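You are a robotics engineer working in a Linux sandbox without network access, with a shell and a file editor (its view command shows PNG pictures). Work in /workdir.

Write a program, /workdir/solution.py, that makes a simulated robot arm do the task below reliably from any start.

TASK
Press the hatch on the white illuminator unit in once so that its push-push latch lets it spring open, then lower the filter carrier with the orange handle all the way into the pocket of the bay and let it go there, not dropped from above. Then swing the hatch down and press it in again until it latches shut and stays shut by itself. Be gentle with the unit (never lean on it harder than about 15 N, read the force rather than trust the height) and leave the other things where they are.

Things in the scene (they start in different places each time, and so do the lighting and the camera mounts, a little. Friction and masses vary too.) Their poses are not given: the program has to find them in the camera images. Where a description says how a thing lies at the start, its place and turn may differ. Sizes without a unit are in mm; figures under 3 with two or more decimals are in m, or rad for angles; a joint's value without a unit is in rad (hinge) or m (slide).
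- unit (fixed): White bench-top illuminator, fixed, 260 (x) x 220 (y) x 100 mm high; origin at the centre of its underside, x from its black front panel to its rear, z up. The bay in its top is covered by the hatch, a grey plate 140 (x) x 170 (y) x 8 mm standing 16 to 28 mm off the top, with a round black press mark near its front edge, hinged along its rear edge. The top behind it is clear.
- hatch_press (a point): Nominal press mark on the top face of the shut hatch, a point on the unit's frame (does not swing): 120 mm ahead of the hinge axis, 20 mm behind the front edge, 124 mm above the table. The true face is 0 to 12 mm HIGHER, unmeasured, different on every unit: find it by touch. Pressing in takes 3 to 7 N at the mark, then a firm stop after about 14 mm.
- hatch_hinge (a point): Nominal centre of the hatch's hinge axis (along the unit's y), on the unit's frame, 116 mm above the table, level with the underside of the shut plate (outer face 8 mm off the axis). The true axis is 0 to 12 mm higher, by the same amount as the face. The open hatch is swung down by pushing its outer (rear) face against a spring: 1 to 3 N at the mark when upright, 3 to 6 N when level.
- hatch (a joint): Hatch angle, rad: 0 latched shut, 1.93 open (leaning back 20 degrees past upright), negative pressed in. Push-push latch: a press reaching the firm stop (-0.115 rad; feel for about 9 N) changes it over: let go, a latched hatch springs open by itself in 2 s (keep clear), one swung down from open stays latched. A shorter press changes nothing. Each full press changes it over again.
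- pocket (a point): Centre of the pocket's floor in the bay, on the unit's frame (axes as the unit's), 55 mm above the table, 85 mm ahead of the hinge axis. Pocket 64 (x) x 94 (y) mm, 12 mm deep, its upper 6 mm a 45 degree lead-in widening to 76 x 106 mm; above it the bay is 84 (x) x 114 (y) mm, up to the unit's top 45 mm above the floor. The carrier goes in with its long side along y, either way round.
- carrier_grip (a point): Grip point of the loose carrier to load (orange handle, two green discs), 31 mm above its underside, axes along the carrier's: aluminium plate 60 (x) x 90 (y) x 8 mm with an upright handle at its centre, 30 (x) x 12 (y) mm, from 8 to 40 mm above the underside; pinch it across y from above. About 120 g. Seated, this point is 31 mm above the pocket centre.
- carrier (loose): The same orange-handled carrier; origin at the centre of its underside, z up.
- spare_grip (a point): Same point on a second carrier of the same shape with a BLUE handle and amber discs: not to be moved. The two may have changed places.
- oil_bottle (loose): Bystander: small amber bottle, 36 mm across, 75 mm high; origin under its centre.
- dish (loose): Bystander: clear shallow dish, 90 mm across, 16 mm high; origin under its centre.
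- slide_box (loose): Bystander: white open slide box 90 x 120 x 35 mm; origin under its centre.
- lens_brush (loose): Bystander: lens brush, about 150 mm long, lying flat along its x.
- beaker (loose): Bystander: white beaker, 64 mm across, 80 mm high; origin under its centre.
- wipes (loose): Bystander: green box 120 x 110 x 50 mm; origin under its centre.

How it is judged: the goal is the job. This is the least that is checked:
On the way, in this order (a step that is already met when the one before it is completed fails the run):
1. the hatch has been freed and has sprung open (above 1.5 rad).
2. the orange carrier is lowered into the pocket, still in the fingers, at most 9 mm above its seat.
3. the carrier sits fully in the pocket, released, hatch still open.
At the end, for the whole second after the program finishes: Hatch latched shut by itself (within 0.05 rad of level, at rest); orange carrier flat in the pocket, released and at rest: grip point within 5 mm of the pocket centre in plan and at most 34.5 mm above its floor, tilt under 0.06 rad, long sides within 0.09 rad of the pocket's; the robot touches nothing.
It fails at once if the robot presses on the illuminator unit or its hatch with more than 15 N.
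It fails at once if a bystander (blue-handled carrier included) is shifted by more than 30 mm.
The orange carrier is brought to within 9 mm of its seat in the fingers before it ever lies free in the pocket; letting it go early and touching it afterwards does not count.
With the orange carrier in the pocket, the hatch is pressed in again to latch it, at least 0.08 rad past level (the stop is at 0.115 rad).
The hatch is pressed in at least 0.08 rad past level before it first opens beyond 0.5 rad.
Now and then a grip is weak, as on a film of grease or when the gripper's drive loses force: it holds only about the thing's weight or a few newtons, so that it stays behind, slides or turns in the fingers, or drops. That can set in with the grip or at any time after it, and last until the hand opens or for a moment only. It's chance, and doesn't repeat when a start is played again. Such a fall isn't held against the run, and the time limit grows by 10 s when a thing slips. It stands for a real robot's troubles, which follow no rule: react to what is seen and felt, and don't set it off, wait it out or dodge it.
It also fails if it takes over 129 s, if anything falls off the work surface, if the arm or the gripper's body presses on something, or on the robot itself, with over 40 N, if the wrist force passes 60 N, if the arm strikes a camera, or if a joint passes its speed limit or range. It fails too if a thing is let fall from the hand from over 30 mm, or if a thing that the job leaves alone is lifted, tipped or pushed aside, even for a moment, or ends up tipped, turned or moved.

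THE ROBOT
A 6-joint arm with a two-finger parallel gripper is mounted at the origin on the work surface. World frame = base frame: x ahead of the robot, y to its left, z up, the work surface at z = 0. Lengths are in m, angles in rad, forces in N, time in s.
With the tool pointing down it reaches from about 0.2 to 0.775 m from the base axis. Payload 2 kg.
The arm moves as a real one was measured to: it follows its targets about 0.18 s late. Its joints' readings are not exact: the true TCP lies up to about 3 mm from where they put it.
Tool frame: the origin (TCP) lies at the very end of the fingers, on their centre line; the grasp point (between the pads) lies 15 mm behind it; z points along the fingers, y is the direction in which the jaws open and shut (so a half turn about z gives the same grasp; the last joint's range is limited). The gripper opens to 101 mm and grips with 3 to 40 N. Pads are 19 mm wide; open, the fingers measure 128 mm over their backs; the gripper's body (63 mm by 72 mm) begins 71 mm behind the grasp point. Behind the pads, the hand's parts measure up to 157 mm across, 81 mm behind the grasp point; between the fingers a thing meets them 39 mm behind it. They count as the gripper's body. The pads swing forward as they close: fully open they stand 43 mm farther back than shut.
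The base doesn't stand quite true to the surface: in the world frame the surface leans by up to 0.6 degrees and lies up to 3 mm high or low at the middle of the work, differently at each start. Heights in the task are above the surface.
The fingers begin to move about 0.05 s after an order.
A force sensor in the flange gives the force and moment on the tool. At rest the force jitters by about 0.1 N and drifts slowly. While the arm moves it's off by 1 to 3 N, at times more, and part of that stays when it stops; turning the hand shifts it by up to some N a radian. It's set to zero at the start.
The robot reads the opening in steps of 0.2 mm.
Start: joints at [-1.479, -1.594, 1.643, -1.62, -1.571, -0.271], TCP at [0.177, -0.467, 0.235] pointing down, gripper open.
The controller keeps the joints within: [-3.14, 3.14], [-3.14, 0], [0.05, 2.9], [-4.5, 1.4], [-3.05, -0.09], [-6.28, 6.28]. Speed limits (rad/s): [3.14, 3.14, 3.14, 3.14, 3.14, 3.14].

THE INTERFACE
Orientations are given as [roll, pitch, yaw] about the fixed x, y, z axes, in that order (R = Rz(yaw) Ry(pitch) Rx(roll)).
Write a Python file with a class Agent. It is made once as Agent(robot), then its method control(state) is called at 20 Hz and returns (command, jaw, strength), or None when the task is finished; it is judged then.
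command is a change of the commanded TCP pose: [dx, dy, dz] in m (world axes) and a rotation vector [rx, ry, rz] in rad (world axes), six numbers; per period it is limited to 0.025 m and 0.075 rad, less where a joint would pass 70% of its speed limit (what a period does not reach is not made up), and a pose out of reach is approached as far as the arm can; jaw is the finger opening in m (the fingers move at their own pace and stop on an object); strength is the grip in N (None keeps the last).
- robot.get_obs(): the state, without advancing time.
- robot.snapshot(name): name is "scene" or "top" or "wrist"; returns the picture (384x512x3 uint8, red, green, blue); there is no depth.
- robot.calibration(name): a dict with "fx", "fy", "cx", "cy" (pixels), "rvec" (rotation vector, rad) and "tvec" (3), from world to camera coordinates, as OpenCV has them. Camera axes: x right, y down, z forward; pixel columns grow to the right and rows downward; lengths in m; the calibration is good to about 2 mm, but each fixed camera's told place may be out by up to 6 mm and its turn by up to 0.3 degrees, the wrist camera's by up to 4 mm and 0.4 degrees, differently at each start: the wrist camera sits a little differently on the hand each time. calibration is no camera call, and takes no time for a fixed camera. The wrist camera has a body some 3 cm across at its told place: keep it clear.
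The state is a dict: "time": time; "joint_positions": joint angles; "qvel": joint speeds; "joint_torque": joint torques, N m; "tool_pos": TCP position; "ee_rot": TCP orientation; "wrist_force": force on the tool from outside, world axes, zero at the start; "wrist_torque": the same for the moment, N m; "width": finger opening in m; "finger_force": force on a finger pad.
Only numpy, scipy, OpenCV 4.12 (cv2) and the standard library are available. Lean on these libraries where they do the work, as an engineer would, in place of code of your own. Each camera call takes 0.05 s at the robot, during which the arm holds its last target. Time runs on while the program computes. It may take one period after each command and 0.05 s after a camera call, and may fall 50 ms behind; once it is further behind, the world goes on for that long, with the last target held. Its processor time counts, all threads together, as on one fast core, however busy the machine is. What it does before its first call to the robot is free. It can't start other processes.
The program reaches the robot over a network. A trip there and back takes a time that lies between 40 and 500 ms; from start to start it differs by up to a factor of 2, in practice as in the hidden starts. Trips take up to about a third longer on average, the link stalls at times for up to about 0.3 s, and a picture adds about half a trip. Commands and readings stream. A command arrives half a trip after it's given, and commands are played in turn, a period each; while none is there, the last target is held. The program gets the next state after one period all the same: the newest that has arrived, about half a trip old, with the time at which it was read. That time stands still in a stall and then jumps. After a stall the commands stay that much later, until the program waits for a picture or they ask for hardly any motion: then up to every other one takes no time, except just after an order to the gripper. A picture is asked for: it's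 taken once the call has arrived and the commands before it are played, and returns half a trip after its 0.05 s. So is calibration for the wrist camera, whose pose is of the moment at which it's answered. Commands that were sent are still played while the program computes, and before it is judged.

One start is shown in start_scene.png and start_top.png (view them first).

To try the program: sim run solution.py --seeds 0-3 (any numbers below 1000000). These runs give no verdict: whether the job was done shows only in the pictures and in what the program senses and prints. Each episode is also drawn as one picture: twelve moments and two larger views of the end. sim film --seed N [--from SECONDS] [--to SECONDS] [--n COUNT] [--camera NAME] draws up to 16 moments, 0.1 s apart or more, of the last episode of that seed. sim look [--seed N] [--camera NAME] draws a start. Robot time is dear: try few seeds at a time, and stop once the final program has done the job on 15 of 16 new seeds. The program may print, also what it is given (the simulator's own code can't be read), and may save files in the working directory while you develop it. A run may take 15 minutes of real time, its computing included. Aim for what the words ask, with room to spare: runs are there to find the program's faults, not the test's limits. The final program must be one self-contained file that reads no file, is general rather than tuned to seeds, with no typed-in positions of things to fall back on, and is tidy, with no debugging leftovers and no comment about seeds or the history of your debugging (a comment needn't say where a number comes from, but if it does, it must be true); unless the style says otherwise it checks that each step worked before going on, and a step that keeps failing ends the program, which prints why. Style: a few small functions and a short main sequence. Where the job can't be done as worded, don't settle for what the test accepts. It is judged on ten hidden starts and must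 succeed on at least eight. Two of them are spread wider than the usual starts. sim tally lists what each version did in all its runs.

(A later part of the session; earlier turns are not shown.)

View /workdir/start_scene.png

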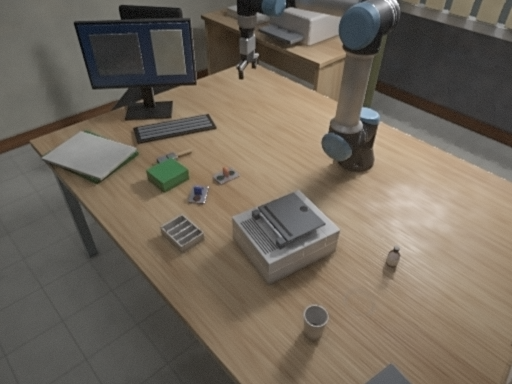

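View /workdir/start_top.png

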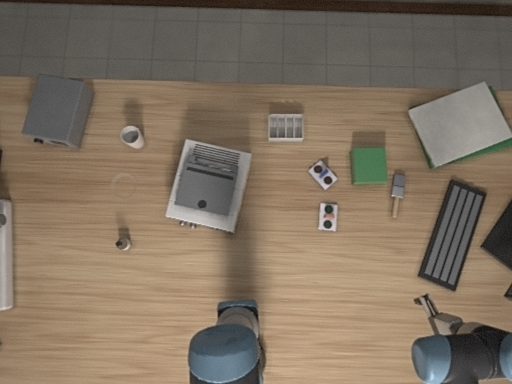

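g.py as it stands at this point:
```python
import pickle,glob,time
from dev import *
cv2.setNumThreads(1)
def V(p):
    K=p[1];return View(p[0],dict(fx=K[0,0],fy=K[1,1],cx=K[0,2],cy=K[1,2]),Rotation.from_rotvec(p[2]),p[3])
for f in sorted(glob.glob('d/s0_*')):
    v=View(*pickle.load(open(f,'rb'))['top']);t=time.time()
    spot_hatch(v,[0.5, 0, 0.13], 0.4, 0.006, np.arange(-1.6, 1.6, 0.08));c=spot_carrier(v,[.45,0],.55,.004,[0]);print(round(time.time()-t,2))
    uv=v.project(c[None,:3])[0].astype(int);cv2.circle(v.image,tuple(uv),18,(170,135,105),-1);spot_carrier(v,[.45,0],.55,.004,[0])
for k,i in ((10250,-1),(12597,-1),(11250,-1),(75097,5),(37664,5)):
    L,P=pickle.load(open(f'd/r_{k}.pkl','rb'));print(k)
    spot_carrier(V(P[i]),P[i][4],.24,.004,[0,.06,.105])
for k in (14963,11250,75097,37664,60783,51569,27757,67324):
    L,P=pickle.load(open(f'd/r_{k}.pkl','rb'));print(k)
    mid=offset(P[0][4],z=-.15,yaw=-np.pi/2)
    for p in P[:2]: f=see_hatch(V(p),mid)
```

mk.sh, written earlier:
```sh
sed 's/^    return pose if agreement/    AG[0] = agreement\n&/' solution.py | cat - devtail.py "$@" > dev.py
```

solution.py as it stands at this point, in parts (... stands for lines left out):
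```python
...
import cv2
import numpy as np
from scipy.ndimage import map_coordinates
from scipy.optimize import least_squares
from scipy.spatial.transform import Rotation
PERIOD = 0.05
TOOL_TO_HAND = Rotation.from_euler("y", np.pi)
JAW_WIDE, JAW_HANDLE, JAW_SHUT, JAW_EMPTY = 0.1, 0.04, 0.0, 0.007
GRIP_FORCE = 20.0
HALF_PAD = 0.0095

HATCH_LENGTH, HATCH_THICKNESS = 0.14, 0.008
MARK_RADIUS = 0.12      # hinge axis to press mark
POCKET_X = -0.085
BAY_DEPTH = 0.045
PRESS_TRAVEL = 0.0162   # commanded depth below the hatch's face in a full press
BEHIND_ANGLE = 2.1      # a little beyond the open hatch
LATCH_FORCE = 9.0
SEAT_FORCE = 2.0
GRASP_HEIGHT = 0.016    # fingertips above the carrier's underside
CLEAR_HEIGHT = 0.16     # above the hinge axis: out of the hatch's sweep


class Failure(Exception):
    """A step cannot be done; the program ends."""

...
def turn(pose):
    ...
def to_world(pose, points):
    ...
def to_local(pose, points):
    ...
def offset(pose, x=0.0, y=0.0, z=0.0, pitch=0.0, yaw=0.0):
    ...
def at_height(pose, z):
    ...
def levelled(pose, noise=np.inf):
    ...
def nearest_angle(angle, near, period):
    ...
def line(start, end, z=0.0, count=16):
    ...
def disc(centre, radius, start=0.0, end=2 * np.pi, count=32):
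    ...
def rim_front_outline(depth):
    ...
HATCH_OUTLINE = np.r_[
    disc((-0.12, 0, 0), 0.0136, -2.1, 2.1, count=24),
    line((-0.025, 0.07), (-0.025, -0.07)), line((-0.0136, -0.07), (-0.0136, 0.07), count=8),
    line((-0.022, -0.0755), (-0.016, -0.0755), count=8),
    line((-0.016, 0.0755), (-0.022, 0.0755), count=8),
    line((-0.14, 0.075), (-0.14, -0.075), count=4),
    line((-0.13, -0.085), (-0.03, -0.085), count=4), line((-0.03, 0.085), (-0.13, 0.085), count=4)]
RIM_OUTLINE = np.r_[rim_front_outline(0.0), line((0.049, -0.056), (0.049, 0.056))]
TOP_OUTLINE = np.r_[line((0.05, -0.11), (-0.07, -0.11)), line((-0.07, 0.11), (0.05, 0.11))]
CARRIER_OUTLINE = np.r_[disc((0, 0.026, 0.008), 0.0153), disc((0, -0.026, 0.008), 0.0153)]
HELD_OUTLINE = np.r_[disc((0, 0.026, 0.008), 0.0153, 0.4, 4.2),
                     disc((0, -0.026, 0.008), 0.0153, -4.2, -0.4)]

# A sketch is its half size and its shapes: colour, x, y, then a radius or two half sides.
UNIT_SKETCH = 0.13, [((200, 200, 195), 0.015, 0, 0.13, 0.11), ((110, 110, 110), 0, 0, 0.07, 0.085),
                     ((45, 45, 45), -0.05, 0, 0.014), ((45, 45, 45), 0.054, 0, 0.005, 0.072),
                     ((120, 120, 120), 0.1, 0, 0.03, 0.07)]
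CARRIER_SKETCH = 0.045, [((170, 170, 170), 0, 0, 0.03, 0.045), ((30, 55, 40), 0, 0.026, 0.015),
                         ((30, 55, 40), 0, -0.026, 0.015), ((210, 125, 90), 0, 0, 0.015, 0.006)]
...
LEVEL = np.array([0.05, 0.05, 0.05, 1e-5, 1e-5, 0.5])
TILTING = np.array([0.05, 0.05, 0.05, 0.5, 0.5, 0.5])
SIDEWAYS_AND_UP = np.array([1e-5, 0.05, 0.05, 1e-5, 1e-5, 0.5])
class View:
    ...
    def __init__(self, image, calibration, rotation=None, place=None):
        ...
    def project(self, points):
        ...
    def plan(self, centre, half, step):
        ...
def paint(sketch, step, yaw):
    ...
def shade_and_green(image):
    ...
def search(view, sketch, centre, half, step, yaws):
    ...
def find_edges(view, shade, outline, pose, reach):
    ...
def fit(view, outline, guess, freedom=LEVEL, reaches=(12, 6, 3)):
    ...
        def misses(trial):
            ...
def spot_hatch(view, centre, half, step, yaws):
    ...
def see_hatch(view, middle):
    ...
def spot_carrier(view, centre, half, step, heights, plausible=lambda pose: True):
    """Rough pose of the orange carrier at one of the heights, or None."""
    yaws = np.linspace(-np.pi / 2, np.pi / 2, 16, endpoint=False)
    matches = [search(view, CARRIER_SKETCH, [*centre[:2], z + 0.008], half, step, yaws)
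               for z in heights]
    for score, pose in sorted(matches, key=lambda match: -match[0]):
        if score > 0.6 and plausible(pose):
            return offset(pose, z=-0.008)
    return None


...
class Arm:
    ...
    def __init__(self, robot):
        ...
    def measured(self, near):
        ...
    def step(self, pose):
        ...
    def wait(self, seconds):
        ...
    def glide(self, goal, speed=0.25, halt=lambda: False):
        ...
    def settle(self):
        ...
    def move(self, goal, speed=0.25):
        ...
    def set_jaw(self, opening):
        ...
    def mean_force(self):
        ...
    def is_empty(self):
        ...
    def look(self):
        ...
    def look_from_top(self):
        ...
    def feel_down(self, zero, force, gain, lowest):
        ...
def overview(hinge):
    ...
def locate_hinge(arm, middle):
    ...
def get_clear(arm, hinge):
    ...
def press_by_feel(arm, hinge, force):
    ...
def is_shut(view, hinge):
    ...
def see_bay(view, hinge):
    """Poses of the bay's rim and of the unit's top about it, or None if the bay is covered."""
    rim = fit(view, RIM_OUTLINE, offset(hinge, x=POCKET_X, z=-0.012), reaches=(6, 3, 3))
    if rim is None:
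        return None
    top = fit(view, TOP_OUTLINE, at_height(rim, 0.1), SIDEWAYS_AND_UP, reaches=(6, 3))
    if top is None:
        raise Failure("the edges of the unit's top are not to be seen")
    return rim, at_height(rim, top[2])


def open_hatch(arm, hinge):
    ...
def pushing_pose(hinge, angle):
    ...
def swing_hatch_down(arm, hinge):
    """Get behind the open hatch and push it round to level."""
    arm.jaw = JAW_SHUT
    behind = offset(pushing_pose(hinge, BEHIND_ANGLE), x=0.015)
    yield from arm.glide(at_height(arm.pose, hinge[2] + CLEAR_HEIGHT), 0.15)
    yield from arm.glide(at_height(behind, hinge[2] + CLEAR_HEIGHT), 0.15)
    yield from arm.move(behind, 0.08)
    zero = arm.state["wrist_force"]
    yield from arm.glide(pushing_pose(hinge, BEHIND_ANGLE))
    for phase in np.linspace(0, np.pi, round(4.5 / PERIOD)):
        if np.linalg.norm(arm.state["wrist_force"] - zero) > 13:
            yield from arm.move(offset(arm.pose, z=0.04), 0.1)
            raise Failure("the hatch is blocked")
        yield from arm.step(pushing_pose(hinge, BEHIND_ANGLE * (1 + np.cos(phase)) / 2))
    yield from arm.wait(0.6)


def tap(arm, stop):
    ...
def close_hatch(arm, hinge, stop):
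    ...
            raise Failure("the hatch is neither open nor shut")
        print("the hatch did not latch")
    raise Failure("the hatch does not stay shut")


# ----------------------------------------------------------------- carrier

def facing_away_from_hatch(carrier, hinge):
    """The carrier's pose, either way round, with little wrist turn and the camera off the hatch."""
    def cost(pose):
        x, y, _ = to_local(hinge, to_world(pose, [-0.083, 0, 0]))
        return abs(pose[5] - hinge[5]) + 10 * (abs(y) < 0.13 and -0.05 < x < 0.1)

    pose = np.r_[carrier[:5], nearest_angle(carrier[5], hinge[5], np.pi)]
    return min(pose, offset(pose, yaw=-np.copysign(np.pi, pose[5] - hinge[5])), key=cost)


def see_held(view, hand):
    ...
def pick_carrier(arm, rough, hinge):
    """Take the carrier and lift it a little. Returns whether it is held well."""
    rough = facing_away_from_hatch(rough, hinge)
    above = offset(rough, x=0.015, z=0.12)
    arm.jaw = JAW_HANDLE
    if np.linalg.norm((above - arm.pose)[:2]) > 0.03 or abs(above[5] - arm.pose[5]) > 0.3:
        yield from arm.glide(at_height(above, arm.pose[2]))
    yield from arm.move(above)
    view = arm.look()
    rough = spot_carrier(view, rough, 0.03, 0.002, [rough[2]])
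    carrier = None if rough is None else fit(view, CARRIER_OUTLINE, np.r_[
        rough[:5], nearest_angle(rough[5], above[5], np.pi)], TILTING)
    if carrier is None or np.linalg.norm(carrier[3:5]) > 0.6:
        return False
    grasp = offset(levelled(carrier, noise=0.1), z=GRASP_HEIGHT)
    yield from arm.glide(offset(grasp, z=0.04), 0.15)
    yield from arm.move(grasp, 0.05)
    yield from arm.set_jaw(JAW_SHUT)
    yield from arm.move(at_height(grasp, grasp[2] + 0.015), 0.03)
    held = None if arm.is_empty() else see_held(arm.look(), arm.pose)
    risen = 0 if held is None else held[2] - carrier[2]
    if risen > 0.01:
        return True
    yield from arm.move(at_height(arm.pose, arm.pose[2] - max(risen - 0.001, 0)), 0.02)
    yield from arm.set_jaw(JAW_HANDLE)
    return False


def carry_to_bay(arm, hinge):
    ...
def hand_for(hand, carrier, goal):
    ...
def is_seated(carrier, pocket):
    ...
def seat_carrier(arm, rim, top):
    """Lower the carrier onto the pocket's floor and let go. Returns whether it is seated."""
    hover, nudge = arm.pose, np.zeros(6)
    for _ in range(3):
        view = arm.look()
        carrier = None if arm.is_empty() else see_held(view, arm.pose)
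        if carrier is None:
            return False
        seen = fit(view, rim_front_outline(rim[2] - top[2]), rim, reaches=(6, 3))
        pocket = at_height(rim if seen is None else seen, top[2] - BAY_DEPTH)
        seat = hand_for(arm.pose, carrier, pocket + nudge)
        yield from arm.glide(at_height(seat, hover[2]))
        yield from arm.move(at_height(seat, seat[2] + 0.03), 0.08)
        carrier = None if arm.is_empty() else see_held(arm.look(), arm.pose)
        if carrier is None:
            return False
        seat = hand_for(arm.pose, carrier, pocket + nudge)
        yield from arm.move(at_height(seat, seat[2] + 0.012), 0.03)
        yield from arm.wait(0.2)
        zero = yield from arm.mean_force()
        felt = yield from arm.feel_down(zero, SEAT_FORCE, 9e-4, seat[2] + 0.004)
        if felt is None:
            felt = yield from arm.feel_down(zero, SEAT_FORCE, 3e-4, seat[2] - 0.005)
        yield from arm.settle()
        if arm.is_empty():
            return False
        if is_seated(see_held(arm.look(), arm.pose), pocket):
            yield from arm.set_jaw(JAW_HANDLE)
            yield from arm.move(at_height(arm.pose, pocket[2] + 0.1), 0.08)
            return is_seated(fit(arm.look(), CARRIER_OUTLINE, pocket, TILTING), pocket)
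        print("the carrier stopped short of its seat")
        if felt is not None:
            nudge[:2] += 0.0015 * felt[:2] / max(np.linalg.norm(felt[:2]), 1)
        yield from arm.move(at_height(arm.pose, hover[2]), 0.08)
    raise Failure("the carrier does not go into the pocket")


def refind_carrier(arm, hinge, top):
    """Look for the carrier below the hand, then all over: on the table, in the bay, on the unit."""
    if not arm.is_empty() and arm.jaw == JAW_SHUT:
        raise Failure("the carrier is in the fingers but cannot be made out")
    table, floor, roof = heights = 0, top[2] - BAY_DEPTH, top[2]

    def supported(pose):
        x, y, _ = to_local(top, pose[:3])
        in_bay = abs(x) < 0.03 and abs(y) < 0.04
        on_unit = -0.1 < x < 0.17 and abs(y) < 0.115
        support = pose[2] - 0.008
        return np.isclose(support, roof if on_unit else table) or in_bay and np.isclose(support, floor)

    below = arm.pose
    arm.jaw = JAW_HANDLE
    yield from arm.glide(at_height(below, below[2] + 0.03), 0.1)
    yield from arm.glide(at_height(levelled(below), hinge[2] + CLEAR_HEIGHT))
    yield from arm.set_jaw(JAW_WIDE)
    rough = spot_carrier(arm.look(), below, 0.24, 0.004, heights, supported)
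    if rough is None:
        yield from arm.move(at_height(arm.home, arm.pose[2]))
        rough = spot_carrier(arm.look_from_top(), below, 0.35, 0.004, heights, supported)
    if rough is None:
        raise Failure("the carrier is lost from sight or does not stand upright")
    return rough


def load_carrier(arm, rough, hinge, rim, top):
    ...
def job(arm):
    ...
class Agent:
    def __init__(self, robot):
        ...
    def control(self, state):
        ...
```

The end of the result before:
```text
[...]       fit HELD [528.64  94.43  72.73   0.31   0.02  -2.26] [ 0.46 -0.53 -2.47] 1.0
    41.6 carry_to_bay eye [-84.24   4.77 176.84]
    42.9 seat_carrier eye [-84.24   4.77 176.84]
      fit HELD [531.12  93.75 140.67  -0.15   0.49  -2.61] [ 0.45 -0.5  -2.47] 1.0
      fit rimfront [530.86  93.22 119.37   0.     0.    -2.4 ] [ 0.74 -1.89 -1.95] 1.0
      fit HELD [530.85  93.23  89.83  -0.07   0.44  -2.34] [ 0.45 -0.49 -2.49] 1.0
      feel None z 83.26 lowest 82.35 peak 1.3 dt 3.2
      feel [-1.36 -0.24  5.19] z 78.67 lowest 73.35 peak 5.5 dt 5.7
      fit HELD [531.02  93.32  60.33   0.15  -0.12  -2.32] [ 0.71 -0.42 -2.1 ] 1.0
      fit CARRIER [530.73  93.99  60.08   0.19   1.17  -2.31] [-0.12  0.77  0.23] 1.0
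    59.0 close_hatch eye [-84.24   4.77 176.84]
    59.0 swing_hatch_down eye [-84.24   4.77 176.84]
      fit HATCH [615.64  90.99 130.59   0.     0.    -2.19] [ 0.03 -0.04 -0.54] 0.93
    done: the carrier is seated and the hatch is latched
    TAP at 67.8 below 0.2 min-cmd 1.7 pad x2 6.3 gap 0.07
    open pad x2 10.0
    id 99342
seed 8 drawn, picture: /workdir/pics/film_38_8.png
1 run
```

```bash
cd /workdir; python3 - <<'E'
s=open('solution.py').read()
def rep(a,b):
    global s
    assert s.count(a)==1,a
    s=s.replace(a,b)
rep('''    if top is None:
        raise Failure("the edges of the unit's top are not to be seen")
    return rim, at_height(rim, top[2])''','''    return rim, at_height(rim, rim[2] - RIM_HEIGHT if top is None else top[2])''')
rep("BAY_DEPTH = 0.045","BAY_DEPTH, RIM_HEIGHT = 0.045, 0.015  # below and above the unit's top")
rep("offset(hinge, x=POCKET_X, z=-0.012)","at_height(offset(hinge, x=POCKET_X), UNIT_HEIGHT + RIM_HEIGHT)")
rep("at_height(rim, 0.1)","offset(rim, z=-RIM_HEIGHT)")
rep('''    rim = fit(view, RIM_OUTLINE, at_height(offset(hinge, x=POCKET_X), UNIT_HEIGHT + RIM_HEIGHT), reaches=(6, 3, 3))''','''    guess = at_height(offset(hinge, x=POCKET_X), UNIT_HEIGHT + RIM_HEIGHT)
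    rim = fit(view, RIM_OUTLINE, guess, reaches=(6, 3, 3))''')
rep("POCKET_X = -0.085","POCKET_X = -0.085\nUNIT_HEIGHT = 0.1")
rep('''seat[2] - 0.005)
        yield from arm.settle()''','''seat[2] - 0.005)
        yield from arm.wait(0.2)''')
rep('''    if not arm.is_empty() and arm.jaw == JAW_SHUT:
        raise Failure("the carrier is in the fingers but cannot be made out")
''','')
rep('''    arm.jaw = JAW_HANDLE
    yield from arm.glide(at_height(below, below[2] + 0.03), 0.1)
    yield from arm.glide(at_height(levelled(below), hinge[2] + CLEAR_HEIGHT))
    yield from arm.set_jaw(JAW_WIDE)
''','''    yield from arm.glide(offset(below, z=0.03), 0.1)
    yield from arm.move(at_height(levelled(arm.pose), hinge[2] + CLEAR_HEIGHT))
    if arm.is_empty() or arm.jaw != JAW_SHUT:
        yield from arm.set_jaw(JAW_WIDE)
''')
rep('''        support = pose[2] - 0.008
        return np.isclose(support, roof if on_unit else table) or in_bay and np.isclose(support, floor)''','''        levels = (floor, roof) if in_bay else roof if on_unit else table
        return np.isclose(pose[2], levels).any()''')
rep('''        if score > 0.6 and plausible(pose):
            return offset(pose, z=-0.008)''','''        underside = offset(pose, z=-PLATE)
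        if score > 0.6 and plausible(underside):
            return underside''')
rep("z + 0.008]","z + PLATE]")
s=s.replace("0.026, 0.008)","0.026, PLATE)")
rep("GRASP_HEIGHT = 0.016","PLATE = 0.008           # the carrier's thickness\nGRASP_HEIGHT = 0.016")
rep("zero) > 13","zero) > 14")
rep("to_world(pose, [-0.083, 0, 0])","to_world(pose, eye_place)")
rep("def facing_away_from_hatch(carrier, hinge):","def facing_away_from_hatch(carrier, hinge, eye_place):")
rep("facing_away_from_hatch(rough, hinge)\n","facing_away_from_hatch(rough, hinge, arm.eye_place)\n")
rep('''    carrier = None if rough is None else fit(view, CARRIER_OUTLINE, np.r_[
        rough[:5], nearest_angle(rough[5], above[5], np.pi)], TILTING)
''','''    if rough is None:
        return False
    rough[5] = nearest_angle(rough[5], above[5], np.pi)
    carrier = fit(view, CARRIER_OUTLINE, rough, TILTING)
''')
open('solution.py','w').write(s)
E
awk 'length>100' solution.py; sed -n '1,45p;275,560p' solution.py
```

```text
"""Open the illuminator's hatch, seat the orange filter carrier, latch the hatch.

A pose is [x, y, z, roll, pitch, yaw] with z up. The "hand" frame is the tool
frame turned half about its y axis: level when the fingers point down, with the
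wrist camera on its -x side. The unit's frame has its origin on the hinge axis.
Steps that take time are generators that yield one command per period.
"""
import cv2
import numpy as np
from scipy.ndimage import map_coordinates
from scipy.optimize import least_squares
from scipy.spatial.transform import Rotation

PERIOD = 0.05
TOOL_TO_HAND = Rotation.from_euler("y", np.pi)
JAW_WIDE, JAW_HANDLE, JAW_SHUT, JAW_EMPTY = 0.1, 0.04, 0.0, 0.007
GRIP_FORCE = 20.0
HALF_PAD = 0.0095

HATCH_LENGTH, HATCH_THICKNESS = 0.14, 0.008
MARK_RADIUS = 0.12      # hinge axis to press mark
POCKET_X = -0.085
UNIT_HEIGHT = 0.1
BAY_DEPTH, RIM_HEIGHT = 0.045, 0.015  # below and above the unit's top
PRESS_TRAVEL = 0.0162   # commanded depth below the hatch's face in a full press
BEHIND_ANGLE = 2.1      # a little beyond the open hatch
LATCH_FORCE = 9.0
SEAT_FORCE = 2.0
PLATE = 0.008           # the carrier's thickness
GRASP_HEIGHT = 0.016    # fingertips above the carrier's underside
CLEAR_HEIGHT = 0.16     # above the hinge axis: out of the hatch's sweep


class Failure(Exception):
    """A step cannot be done; the program ends."""


# ---------------------------------------------------------------- geometry

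def turn(pose):
    return Rotation.from_euler("xyz", pose[3:])


def to_world(pose, points):
    return turn(pose).apply(points) + pose[:3]
        start, change = self.pose, goal - self.pose
        seconds = max(np.linalg.norm(change[:3]) / speed, np.linalg.norm(change[3:]) / 0.8, 0.4)
        for phase in np.linspace(0, np.pi, int(seconds / PERIOD) + 2)[1:]:
            if halt():
                return
            yield from self.step(start + change * (1 - np.cos(phase)) / 2)

    def settle(self):
        """Wait for the arm to arrive, making up once for motion the controller cut short."""
        goal = self.pose
        for _ in range(2):
            for _ in range(round(2.0 / PERIOD)):
                error = self.measured(goal[5]) - goal
                if np.linalg.norm(error[:3]) < 0.0008 and np.linalg.norm(error[3:]) < 0.005:
                    return
                yield from self.step(goal)
            self.pose = self.measured(goal[5])
            yield from self.glide(goal, 0.05)
        raise Failure(f"the arm cannot get to {goal.round(3)}")

    def move(self, goal, speed=0.25):
        yield from self.glide(goal, speed)
        yield from self.settle()

    def set_jaw(self, opening):
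        """Open or close the fingers and wait until they have stopped."""
        self.jaw = opening
        yield from self.wait(0.7)
        for _ in range(10):
            before = self.state["width"]
            yield from self.wait(0.2)
            if abs(self.state["width"] - before) < 0.0005:
                return

    def mean_force(self):
        readings = []
        for _ in range(5):
            yield from self.step(self.pose)
            readings.append(self.state["wrist_force"])
        return np.mean(readings, axis=0)

    def is_empty(self):
        return self.state["width"] < JAW_EMPTY

    def look(self):
        """A wrist picture; the arm must have settled."""
        image = self.robot.snapshot("wrist")
        self.state = self.robot.get_obs()
        hand = self.measured(self.pose[5])
        return View(image, self.calibration, self.eye_turn * turn(hand).inv(),
                    to_world(hand, self.eye_place))

    def look_from_top(self):
        return View(self.robot.snapshot("top"), self.robot.calibration("top"))

    def feel_down(self, zero, force, gain, lowest):
        """Sink until `force` holds at rest: the force felt, or None on reaching `lowest`.

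        The speed falls as the force builds (`gain` in m/s per N), so that the commands
        still under way add little. The hand also gives way to sideways force.
        """
        felt, read_at = np.zeros(3), None
        while self.pose[2] > lowest:
            felt += 0.6 * (self.state["wrist_force"] - zero - felt)
            if felt[2] > force or np.linalg.norm(felt) > force + 3:
                yield from self.wait(0.5)
                felt = (yield from self.mean_force()) - zero
                if felt[2] > force - 0.3 or np.linalg.norm(felt) > force + 3:
                    return felt
            stalled, read_at = self.state["time"] == read_at, self.state["time"]
            speed = np.r_[4e-5 * felt[:2], -gain * (force + 1 - max(felt[2], 0)), 0, 0, 0]
            yield from self.step(self.pose if stalled else self.pose + speed * PERIOD)
        return None


# ------------------------------------------------------------------- hatch

def overview(hinge):
    return offset(hinge, x=-0.05, z=CLEAR_HEIGHT)


def locate_hinge(arm, middle):
    """Measure the shut hatch from two sides, which also shows where the camera really sits."""
    hands, faces = [], []
    for hand in (offset(middle, z=0.15, yaw=np.pi / 2), offset(middle, x=0.01, z=0.15)):
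        yield from arm.move(hand)
        hands.append(turn(hand).as_matrix()[:2, :2])
        faces.append(see_hatch(arm.look(), middle))
    error = np.linalg.solve(hands[0] - hands[1], (faces[0] - faces[1])[:2])
    arm.eye_place[:2] -= error
    faces[1][:2] -= hands[1] @ error
    return offset(faces[1], z=-HATCH_THICKNESS)


def get_clear(arm, hinge):
    """Slide off the front edge, out of the hatch's sweep, then go and look from above."""
    yield from arm.glide(offset(arm.pose, x=-0.06, z=0.035), 0.1)
    yield from arm.glide(at_height(arm.pose, hinge[2] + CLEAR_HEIGHT), 0.15)
    arm.jaw = JAW_WIDE
    yield from arm.wait(0.5)
    yield from arm.move(overview(hinge))
    return arm.look()


def press_by_feel(arm, hinge, force):
    """Press the mark slowly until the firm stop is felt. Returns the commanded pose there."""
    mark = pushing_pose(hinge, 0)
    arm.jaw = JAW_SHUT
    yield from arm.move(offset(mark, z=0.02), 0.15)
    yield from arm.wait(0.2)
    zero = yield from arm.mean_force()
    yield from arm.move(offset(mark, z=0.005), 0.02)
    felt = yield from arm.feel_down(zero, force, 4.2e-4, mark[2] - 0.028)
    stop = arm.pose
    yield from arm.glide(offset(stop, z=0.02), 0.04)
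    return None if felt is None else stop


def is_shut(view, hinge):
    face = offset(hinge, z=HATCH_THICKNESS)
    seen = fit(view, HATCH_OUTLINE, face, reaches=(6, 3))
    return seen is not None and np.linalg.norm((seen - face)[:3]) < 0.006


def see_bay(view, hinge):
    """Poses of the bay's rim and of the unit's top about it, or None if the bay is covered."""
    guess = at_height(offset(hinge, x=POCKET_X), UNIT_HEIGHT + RIM_HEIGHT)
    rim = fit(view, RIM_OUTLINE, guess, reaches=(6, 3, 3))
    if rim is None:
        return None
    top = fit(view, TOP_OUTLINE, offset(rim, z=-RIM_HEIGHT), SIDEWAYS_AND_UP, reaches=(6, 3))
    return rim, at_height(rim, rim[2] - RIM_HEIGHT if top is None else top[2])


def open_hatch(arm, hinge):
    """Returns the poses of the hinge, the rim and the top, and of the hand at the firm stop.

    The touch gives the hatch's true height, which also corrects the camera's.
    """
    for force in (LATCH_FORCE, LATCH_FORCE + 0.75, LATCH_FORCE + 1.5):
        stop = yield from press_by_feel(arm, hinge, force)
        view = yield from get_clear(arm, hinge)
        if stop is None:
            raise Failure("the hatch's stop was not felt")
        bay = see_bay(view, hinge)
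        if bay is not None:
            rise = stop[2] + PRESS_TRAVEL - HATCH_THICKNESS - hinge[2]
            arm.eye_place[2] += rise
            return [offset(pose, z=rise) for pose in (hinge, *bay)] + [stop]
        if not is_shut(view, hinge):
            raise Failure("the hatch is neither open nor shut")
        print("the hatch did not open")
    raise Failure("the hatch does not spring open")


def pushing_pose(hinge, angle):
    """Hand pose with the fingertips' front edge on the outer face of the hatch at `angle`.

    Towards upright the hand leans back to the robot, which keeps it well within reach.
    """
    upright = min(angle / (np.pi / 2), 1)
    radius = MARK_RADIUS + HALF_PAD * (1 - upright)
    edge = offset(offset(hinge, pitch=angle), x=-radius, z=HATCH_THICKNESS)
    return offset(np.r_[edge[:4], -0.25 * upright, edge[5]], x=HALF_PAD)


def swing_hatch_down(arm, hinge):
    """Get behind the open hatch and push it round to level."""
    arm.jaw = JAW_SHUT
    behind = offset(pushing_pose(hinge, BEHIND_ANGLE), x=0.015)
    yield from arm.glide(at_height(arm.pose, hinge[2] + CLEAR_HEIGHT), 0.15)
    yield from arm.glide(at_height(behind, hinge[2] + CLEAR_HEIGHT), 0.15)
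    yield from arm.move(behind, 0.08)
    zero = arm.state["wrist_force"]
    yield from arm.glide(pushing_pose(hinge, BEHIND_ANGLE))
    for phase in np.linspace(0, np.pi, round(4.5 / PERIOD)):
        if np.linalg.norm(arm.state["wrist_force"] - zero) > 14:
            yield from arm.move(offset(arm.pose, z=0.04), 0.1)
            raise Failure("the hatch is blocked")
        yield from arm.step(pushing_pose(hinge, BEHIND_ANGLE * (1 + np.cos(phase)) / 2))
    yield from arm.wait(0.6)


def tap(arm, stop):
    """Press to the stop, as deep as it was felt on opening, and let go at once.

    The latch overshoots its catch if the hatch is kept at the stop for more than about
    0.4 s or let up slowly, which leaves no time to wait for a force reading.
    """
    for pose in np.linspace(arm.pose, stop, 9)[1:]:
        yield from arm.step(pose)
    yield from arm.wait(0.15)
    for pose in np.linspace(stop, offset(stop, z=0.024), 4)[1:]:
        yield from arm.step(pose)
    yield from arm.wait(0.3)


def close_hatch(arm, hinge, stop):
    for _ in range(4):
        yield from swing_hatch_down(arm, hinge)
        yield from tap(arm, stop)
        view = yield from get_clear(arm, hinge)
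        if is_shut(view, hinge):
            return
        if see_bay(view, hinge) is None:
            raise Failure("the hatch is neither open nor shut")
        print("the hatch did not latch")
    raise Failure("the hatch does not stay shut")


# ----------------------------------------------------------------- carrier

def facing_away_from_hatch(carrier, hinge, eye_place):
    """The carrier's pose, either way round, with little wrist turn and the camera off the hatch."""
    def cost(pose):
        x, y, _ = to_local(hinge, to_world(pose, eye_place))
        return abs(pose[5] - hinge[5]) + 10 * (abs(y) < 0.13 and -0.05 < x < 0.1)

    pose = np.r_[carrier[:5], nearest_angle(carrier[5], hinge[5], np.pi)]
    return min(pose, offset(pose, yaw=-np.copysign(np.pi, pose[5] - hinge[5])), key=cost)


def see_held(view, hand):
    """Pose of the carrier in the fingers, which it may have slid or turned in, or None."""
    for slide, pitch in ((0, 0), (0.012, 0), (0, 0.25), (0, -0.25)):
        guess = offset(offset(hand, z=0.012, pitch=pitch), z=-0.012 - GRASP_HEIGHT - slide)
        seen = fit(view, HELD_OUTLINE, guess, TILTING)
        if seen is not None:
            return levelled(seen, noise=0.05)
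    return None


def pick_carrier(arm, rough, hinge):
    """Take the carrier and lift it a little. Returns whether it is held well."""
    rough = facing_away_from_hatch(rough, hinge, arm.eye_place)
    above = offset(rough, x=0.015, z=0.12)
    arm.jaw = JAW_HANDLE
    if np.linalg.norm((above - arm.pose)[:2]) > 0.03 or abs(above[5] - arm.pose[5]) > 0.3:
        yield from arm.glide(at_height(above, arm.pose[2]))
    yield from arm.move(above)
    view = arm.look()
    rough = spot_carrier(view, rough, 0.03, 0.002, [rough[2]])
    if rough is None:
        return False
    rough[5] = nearest_angle(rough[5], above[5], np.pi)
    carrier = fit(view, CARRIER_OUTLINE, rough, TILTING)
    if carrier is None or np.linalg.norm(carrier[3:5]) > 0.6:
        return False
    grasp = offset(levelled(carrier, noise=0.1), z=GRASP_HEIGHT)
    yield from arm.glide(offset(grasp, z=0.04), 0.15)
    yield from arm.move(grasp, 0.05)
    yield from arm.set_jaw(JAW_SHUT)
    yield from arm.move(at_height(grasp, grasp[2] + 0.015), 0.03)
    held = None if arm.is_empty() else see_held(arm.look(), arm.pose)
    risen = 0 if held is None else held[2] - carrier[2]
    if risen > 0.01:
        return True
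    yield from arm.move(at_height(arm.pose, arm.pose[2] - max(risen - 0.001, 0)), 0.02)
    yield from arm.set_jaw(JAW_HANDLE)
    return False


def carry_to_bay(arm, hinge):
    """Bring the carrier over the bay, round the open hatch. Returns whether it is still held."""
    hover = offset(hinge, x=POCKET_X, z=GRASP_HEIGHT + 0.02)
    x, y, _ = to_local(hinge, arm.pose[:3])
    route = [at_height(arm.pose, hover[2]), hover]
    if x > POCKET_X + 0.02 and abs(y) > 0.11:
        route.insert(1, offset(hover, y=np.copysign(max(abs(y), 0.18), y)))
    for waypoint in route:
        yield from arm.glide(waypoint, 0.15, halt=arm.is_empty)
    yield from arm.settle()
    return not arm.is_empty()


def hand_for(hand, carrier, goal):
    """The hand pose that takes the held carrier from its present pose to `goal`."""
    change = turn(goal) * turn(carrier).inv()
    angles = (change * turn(hand)).as_euler("xyz")
    return np.r_[goal[:3] + change.apply(hand[:3] - carrier[:3]), angles]


def is_seated(carrier, pocket):
    if carrier is None:
        return False
    x, y, z = to_local(pocket, carrier[:3])
```

```bash
cd /workdir; sim run solution.py --seeds 100-105
```

```text
seed 100: ran (68.44 s, 0.78 s of it while the program computed)
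  peaks (forces smoothed over 0.04 s; joint_speed as a share of its limit): {'wrist_N': 10.51, 'joint_speed': 0.45}
  printed:
    done: the carrier is seated and the hatch is latched
seed 101: ran (69.27 s, 0.74 s of it while the program computed)
  peaks (forces smoothed over 0.04 s; joint_speed as a share of its limit): {'wrist_N': 9.75, 'joint_speed': 0.39}
  printed:
    done: the carrier is seated and the hatch is latched
seed 102: ran (66.32 s, 0.69 s of it while the program computed)
  peaks (forces smoothed over 0.04 s; joint_speed as a share of its limit): {'wrist_N': 10.76, 'joint_speed': 0.42}
  printed:
    done: the carrier is seated and the hatch is latched
seed 103: ran (66.78 s, 0.69 s of it while the program computed)
  peaks (forces smoothed over 0.04 s; joint_speed as a share of its limit): {'wrist_N': 11.18, 'joint_speed': 0.39}
  printed:
    done: the carrier is seated and the hatch is latched
seed 104: ran (70.15 s, 0.91 s of it while the program computed)
  peaks (forces smoothed over 0.04 s; joint_speed as a share of its limit): {'wrist_N': 11.14, 'joint_speed': 0.4}
  printed:
    done: the carrier is seated and the hatch is latched
seed 105: ran (66.23 s, 1.16 s of it while the program computed)
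  peaks (forces smoothed over 0.04 s; joint_speed as a share of its limit): {'wrist_N': 9.78, 'joint_speed': 0.39}
  printed:
    done: the carrier is seated and the hatch is latched
seed 100 drawn, picture: /workdir/pics/film_44_100.png
seed 101 drawn, picture: /workdir/pics/film_44_101.png
seed 102 drawn, picture: /workdir/pics/film_44_102.png
seed 103 drawn, picture: /workdir/pics/film_44_103.png
seed 104 drawn, picture: /workdir/pics/film_44_104.png
seed 105 drawn, picture: /workdir/pics/film_44_105.png
6 run
```

View /workdir/pics/film_44_104.png

```bash
cd /workdir; sim run solution.py --seeds 106-110 | grep -v printed:
```

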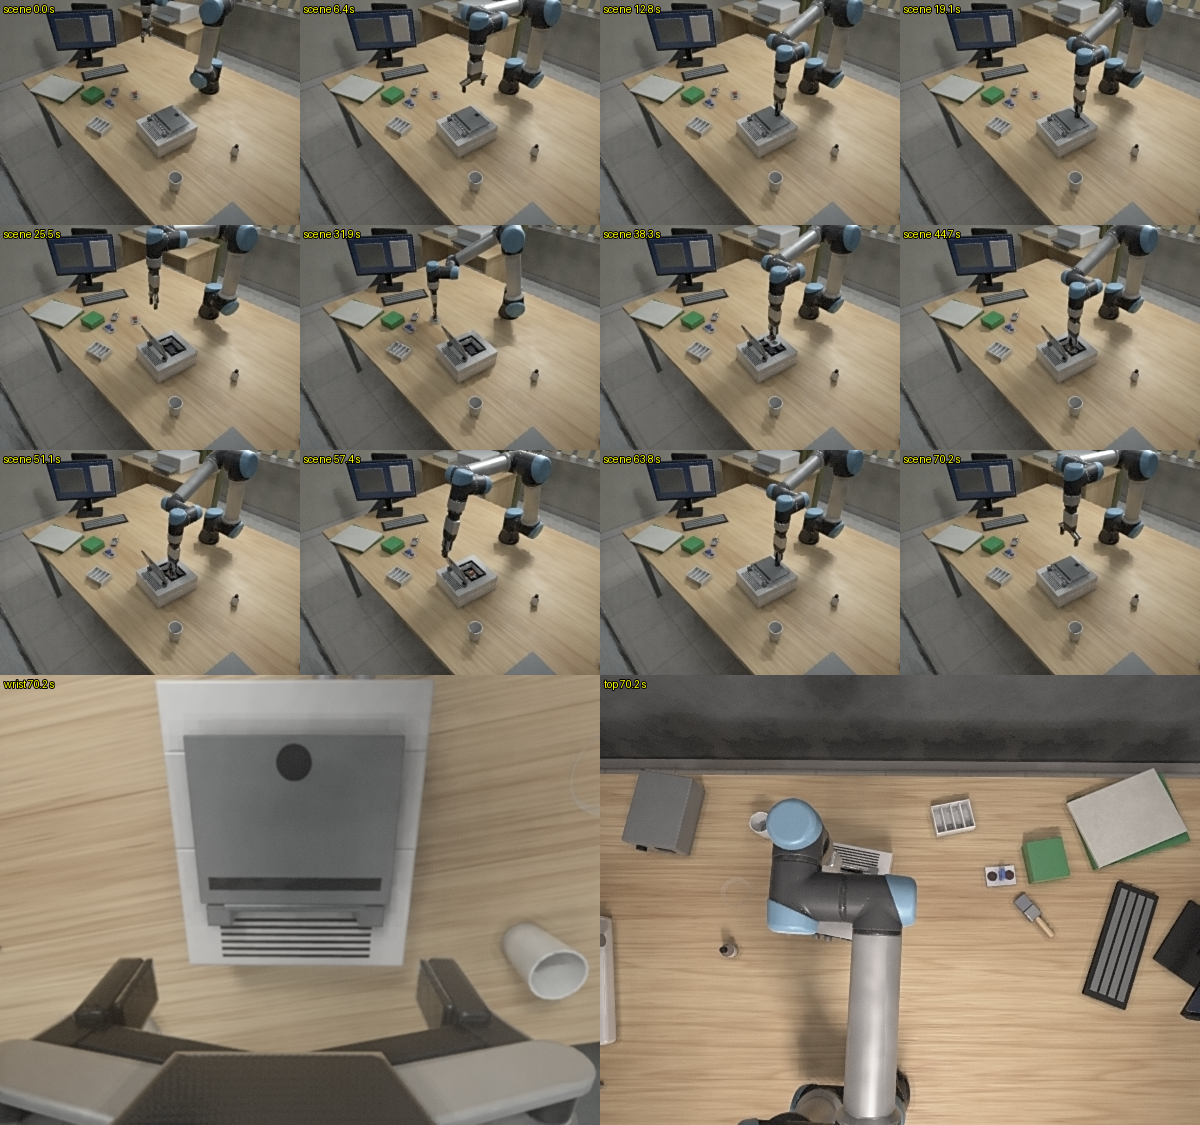

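```text
seed 106: ran (65.44 s, 0.72 s of it while the program computed)
  peaks (forces smoothed over 0.04 s; joint_speed as a share of its limit): {'wrist_N': 10.14, 'joint_speed': 0.39}
    done: the carrier is seated and the hatch is latched
seed 107: ran (65.32 s, 0.62 s of it while the program computed)
  peaks (forces smoothed over 0.04 s; joint_speed as a share of its limit): {'wrist_N': 9.79, 'joint_speed': 0.4}
    done: the carrier is seated and the hatch is latched
seed 108: ran (65.55 s, 0.79 s of it while the program computed)
  peaks (forces smoothed over 0.04 s; joint_speed as a share of its limit): {'wrist_N': 10.5, 'joint_speed': 0.38}
    done: the carrier is seated and the hatch is latched
seed 109: ran (65.55 s, 0.73 s of it while the program computed)
  peaks (forces smoothed over 0.04 s; joint_speed as a share of its limit): {'wrist_N': 11.49, 'joint_speed': 0.43}
    done: the carrier is seated and the hatch is latched
seed 110: ran (64.81 s, 0.75 s of it while the program computed)
  peaks (forces smoothed over 0.04 s; joint_speed as a share of its limit): {'wrist_N': 10.0, 'joint_speed': 0.41}
    done: the carrier is seated and the hatch is latched
seed 106 drawn, picture: /workdir/pics/film_49_106.png
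seed 107 drawn, picture: /workdir/pics/film_49_107.png
seed 108 drawn, picture: /workdir/pics/film_49_108.png
seed 109 drawn, picture: /workdir/pics/film_49_109.png
seed 110 drawn, picture: /workdir/pics/film_49_110.png
5 run
```

```bash
cd /workdir; sim run solution.py --seeds 111-115 | grep -v printed:; sim tally | tail -n 8
```

```text
seed 111: ran (63.54 s, 0.97 s of it while the program computed)
  peaks (forces smoothed over 0.04 s; joint_speed as a share of its limit): {'wrist_N': 11.32, 'joint_speed': 0.39}
    done: the carrier is seated and the hatch is latched
seed 112: ran (68.67 s, 0.66 s of it while the program computed)
  peaks (forces smoothed over 0.04 s; joint_speed as a share of its limit): {'wrist_N': 11.01, 'joint_speed': 0.48}
    done: the carrier is seated and the hatch is latched
seed 113: ran (68.62 s, 1.03 s of it while the program computed)
  peaks (forces smoothed over 0.04 s; joint_speed as a share of its limit): {'wrist_N': 11.39, 'joint_speed': 0.53}
    done: the carrier is seated and the hatch is latched
seed 114: ran (67.6 s, 0.7 s of it while the program computed)
  peaks (forces smoothed over 0.04 s; joint_speed as a share of its limit): {'wrist_N': 9.68, 'joint_speed': 0.4}
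    done: the carrier is seated and the hatch is latched
seed 115: ran (62.77 s, 0.6 s of it while the program computed)
  peaks (forces smoothed over 0.04 s; joint_speed as a share of its limit): {'wrist_N': 9.81, 'joint_speed': 0.42}
    done: the carrier is seated and the hatch is latched
seed 111 drawn, picture: /workdir/pics/film_54_111.png
seed 112 drawn, picture: /workdir/pics/film_54_112.png
seed 113 drawn, picture: /workdir/pics/film_54_113.png
seed 114 drawn, picture: /workdir/pics/film_54_114.png
seed 115 drawn, picture: /workdir/pics/film_54_115.png
5 run
version 12, dev.py: 1 runs, on seeds 5; peak wrist force 1 N, highest fall 0 mm, largest shift of a thing to be left alone 0 mm
version 13, dev.py: 1 runs, on seeds 6; peak wrist force 10 N, highest fall 38 mm, largest shift of a thing to be left alone 0 mm
version 14, dev.py: 1 runs, on seeds 7; peak wrist force 10 N, highest fall 120 mm, largest shift of a thing to be left alone 0 mm
version 15, dev.py: 1 runs, on seeds 5; peak wrist force 12 N, highest fall 60 mm, largest shift of a thing to be left alone 0 mm
version 16, dev.py: 1 runs, on seeds 6; peak wrist force 10 N, highest fall 34 mm, largest shift of a thing to be left alone 0 mm
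version 17, dev.py: 1 runs, on seeds 5; peak wrist force 10 N, highest fall 48 mm, largest shift of a thing to be left alone 0 mm
version 18, dev.py: 1 runs, on seeds 8; peak wrist force 10 N, highest fall 28 mm, largest shift of a thing to be left alone 0 mm
version 19, solution.py as it stands: 16 runs, on seeds 100-115; peak wrist force 12 N, highest fall 0 mm, largest shift of a thing to be left alone 0 mm
```

```bash
cd /workdir; python3 -c "
import cv2,glob,numpy as np
o=[cv2.resize(cv2.imread(glob.glob(f'pics/film_*_{s}.png')[0])[675:,:],None,fx=.4,fy=.4,interpolation=cv2.INTER_AREA) for s in range(100,116)]
cv2.imwrite('m.png',np.vstack([np.hstack(o[i:i+4]) for i in range(0,16,4)]))"; sim tally | head -12; tail -n 105 solution.py
```

View /workdir/m.png

```text
versions 1-7: 23 runs
version 8, dev.py: 2 runs, on seeds 1-2; peak wrist force 12 N, highest fall 0 mm, largest shift of a thing to be left alone 0 mm
version 9, dev.py: 1 runs, on seeds 0; peak wrist force 11 N, highest fall 0 mm, largest shift of a thing to be left alone 0 mm
version 10, dev.py: 1 runs, on seeds 0; peak wrist force 13 N, highest fall 0 mm, largest shift of a thing to be left alone 0 mm
version 11, dev.py: 4 runs, on seeds 1-4; peak wrist force 11 N, highest fall 0 mm, largest shift of a thing to be left alone 0 mm
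version 12, dev.py: 1 runs, on seeds 5; peak wrist force 1 N, highest fall 0 mm, largest shift of a thing to be left alone 0 mm
version 13, dev.py: 1 runs, on seeds 6; peak wrist force 10 N, highest fall 38 mm, largest shift of a thing to be left alone 0 mm
version 14, dev.py: 1 runs, on seeds 7; peak wrist force 10 N, highest fall 120 mm, largest shift of a thing to be left alone 0 mm
version 15, dev.py: 1 runs, on seeds 5; peak wrist force 12 N, highest fall 60 mm, largest shift of a thing to be left alone 0 mm
version 16, dev.py: 1 runs, on seeds 6; peak wrist force 10 N, highest fall 34 mm, largest shift of a thing to be left alone 0 mm
version 17, dev.py: 1 runs, on seeds 5; peak wrist force 10 N, highest fall 48 mm, largest shift of a thing to be left alone 0 mm
version 18, dev.py: 1 runs, on seeds 8; peak wrist force 10 N, highest fall 28 mm, largest shift of a thing to be left alone 0 mm
        return False
    x, y, z = to_local(pocket, carrier[:3])
    return np.hypot(x, y) < 0.0045 and z < 0.004 and np.linalg.norm(carrier[3:5]) < 0.07


def seat_carrier(arm, rim, top):
    """Lower the carrier onto the pocket's floor and let go. Returns whether it is seated."""
    hover, nudge = arm.pose, np.zeros(6)
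    for _ in range(3):
        view = arm.look()
        carrier = None if arm.is_empty() else see_held(view, arm.pose)
        if carrier is None:
            return False
        seen = fit(view, rim_front_outline(rim[2] - top[2]), rim, reaches=(6, 3))
        pocket = at_height(rim if seen is None else seen, top[2] - BAY_DEPTH)
        seat = hand_for(arm.pose, carrier, pocket + nudge)
        yield from arm.glide(at_height(seat, hover[2]))
        yield from arm.move(at_height(seat, seat[2] + 0.03), 0.08)
        carrier = None if arm.is_empty() else see_held(arm.look(), arm.pose)
        if carrier is None:
            return False
        seat = hand_for(arm.pose, carrier, pocket + nudge)
        yield from arm.move(at_height(seat, seat[2] + 0.012), 0.03)
        yield from arm.wait(0.2)
        zero = yield from arm.mean_force()
        felt = yield from arm.feel_down(zero, SEAT_FORCE, 9e-4, seat[2] + 0.004)
        if felt is None:
            felt = yield from arm.feel_down(zero, SEAT_FORCE, 3e-4, seat[2] - 0.005)
        yield from arm.wait(0.2)
        if arm.is_empty():
            return False
        if is_seated(see_held(arm.look(), arm.pose), pocket):
            yield from arm.set_jaw(JAW_HANDLE)
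            yield from arm.move(at_height(arm.pose, pocket[2] + 0.1), 0.08)
            return is_seated(fit(arm.look(), CARRIER_OUTLINE, pocket, TILTING), pocket)
        print("the carrier stopped short of its seat")
        if felt is not None:
            nudge[:2] += 0.0015 * felt[:2] / max(np.linalg.norm(felt[:2]), 1)
        yield from arm.move(at_height(arm.pose, hover[2]), 0.08)
    raise Failure("the carrier does not go into the pocket")


def refind_carrier(arm, hinge, top):
    """Look for the carrier below the hand, then all over: on the table, in the bay, on the unit."""
    table, floor, roof = heights = 0, top[2] - BAY_DEPTH, top[2]

    def supported(pose):
        x, y, _ = to_local(top, pose[:3])
        in_bay = abs(x) < 0.03 and abs(y) < 0.04
        on_unit = -0.1 < x < 0.17 and abs(y) < 0.115
        levels = (floor, roof) if in_bay else roof if on_unit else table
        return np.isclose(pose[2], levels).any()

    below = arm.pose
    yield from arm.glide(offset(below, z=0.03), 0.1)
    yield from arm.move(at_height(levelled(arm.pose), hinge[2] + CLEAR_HEIGHT))
    if arm.is_empty() or arm.jaw != JAW_SHUT:
        yield from arm.set_jaw(JAW_WIDE)
    rough = spot_carrier(arm.look(), below, 0.24, 0.004, heights, supported)
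    if rough is None:
        yield from arm.move(at_height(arm.home, arm.pose[2]))
        rough = spot_carrier(arm.look_from_top(), below, 0.35, 0.004, heights, supported)
    if rough is None:
        raise Failure("the carrier is lost from sight or does not stand upright")
    return rough


def load_carrier(arm, rough, hinge, rim, top):
    for _ in range(4):
        if ((yield from pick_carrier(arm, rough, hinge))
                and (yield from carry_to_bay(arm, hinge))
                and (yield from seat_carrier(arm, rim, top))):
            return
        print("the carrier was missed or has slipped")
        rough = yield from refind_carrier(arm, hinge, top)
    raise Failure("the carrier cannot be loaded")


# -------------------------------------------------------------------- main

def job(arm):
    view = arm.look_from_top()
    hatch = spot_hatch(view, [0.5, 0, 0.13], 0.4, 0.006, np.arange(-1.6, 1.6, 0.08))
    carrier = spot_carrier(view, [0.45, 0], 0.55, 0.004, [0])
    if carrier is None:
        raise Failure("the orange carrier is not to be seen")
    hinge = yield from locate_hinge(arm, hatch)
    hinge, rim, top, stop = yield from open_hatch(arm, hinge)
    yield from load_carrier(arm, carrier, hinge, rim, top)
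    yield from close_hatch(arm, hinge, stop)
    print("done: the carrier is seated and the hatch is latched")


class Agent:
    def __init__(self, robot):
        self.arm = Arm(robot)
        self.steps = job(self.arm)

    def control(self, state):
        self.arm.state = state
        try:
            return next(self.steps, None)
        except Failure as failure:
            print(f"stopped: {failure}")
            return None
```

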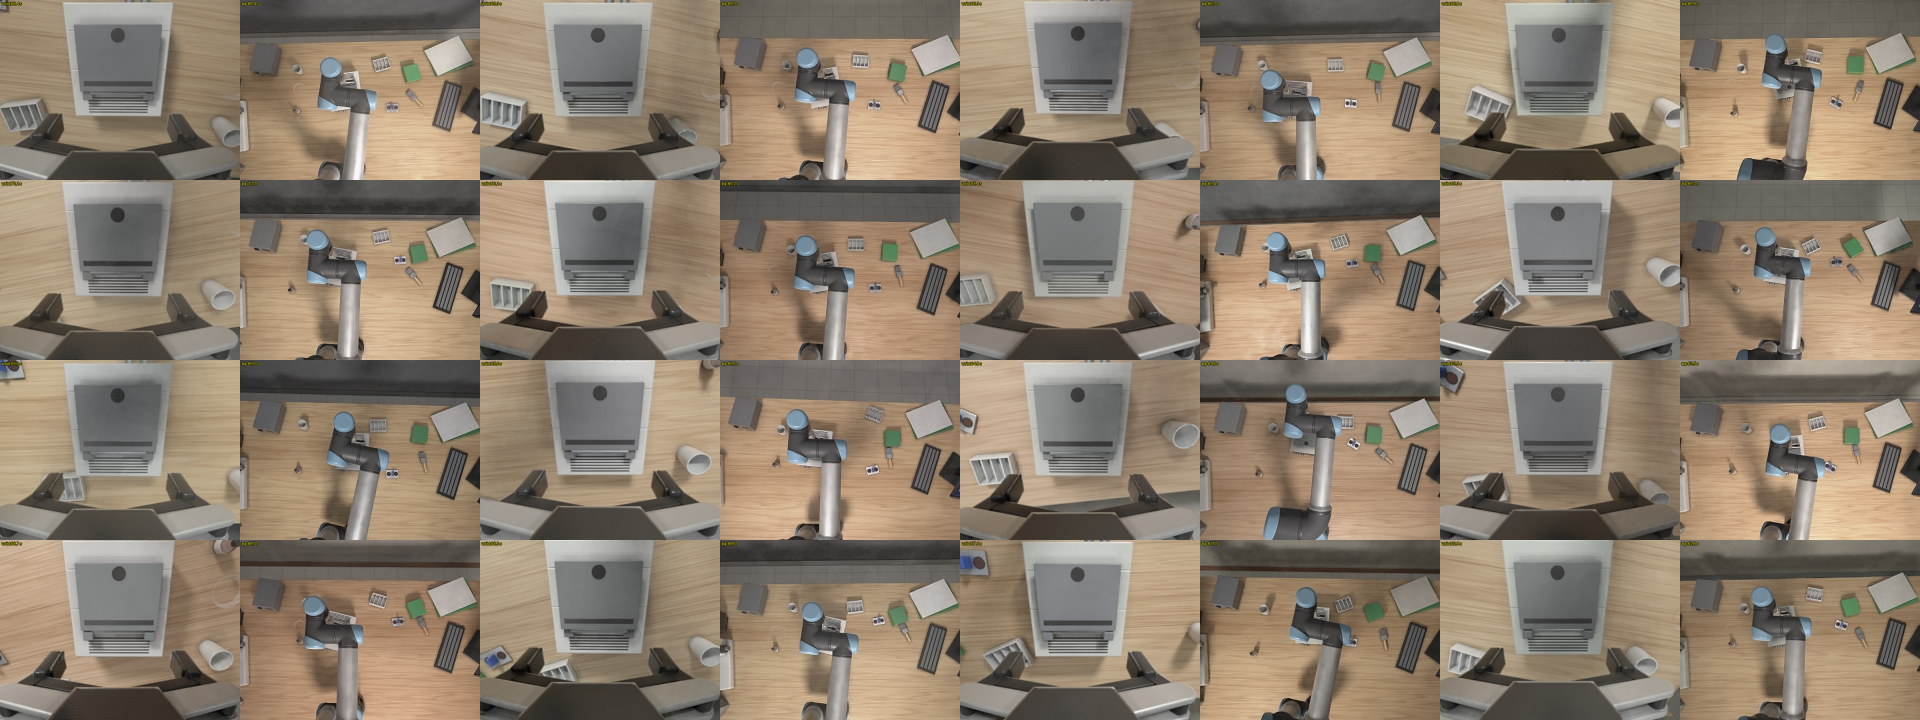

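```bash
cd /workdir; cat > g.py <<'E'
import pickle
from solution import *
def V(p):
    K=p[1];return View(p[0],dict(fx=K[0,0],fy=K[1,1],cx=K[0,2],cy=K[1,2]),Rotation.from_rotvec(p[2]),p[3])
class Fake(Arm):
    def __init__(s,p): s.p=p;s.pose=at_height(p[4],.16);s.jaw=0.;s.state={'width':0.};s.home=s.pose
    def settle(s): yield from ()
    def look(s): return V(s.p)
    look_from_top=look
for k,i in ((10250,-1),(12597,-1),(75097,5),(37664,5),(11250,-1)):
    L,P=pickle.load(open(f'd/r_{k}.pkl','rb'))
    hinge=offset(P[2][4],x=.05,z=-.16);rim,top=see_bay(V(P[2]),hinge)
    g=refind_carrier(Fake(P[i]),hinge,top)
    try:
        while True: next(g)
    except StopIteration as e: print(k,e.value.round(3))
    except Failure as e: print(k,'stopped:',e)
E
python3 g.py; mkdir -p scratch; mv a.py b.py c.py e.py f.py g.py x.py exp.py drop.py dev.py devtail.py mk.sh vis.py probe*.py m.png m2.png o.txt d scratch/; rm -rf __pycache__; ls; sim tally | tail -1
```

```text
10250 [ 0.522  0.129  0.055  0.     0.    -0.196]
12597 [0.604 0.116 0.061 0.    0.    0.   ]
75097 [ 0.44  -0.293  0.     0.     0.    -0.196]
37664 [ 0.642 -0.295  0.     0.     0.     0.982]
11250 stopped: the carrier is lost from sight or does not stand upright
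pics
scratch
solution.py
start_scene.png
start_top.png
version 19, solution.py as it stands: 16 runs, on seeds 100-115; peak wrist force 12 N, highest fall 0 mm, largest shift of a thing to be left alone 0 mm
```

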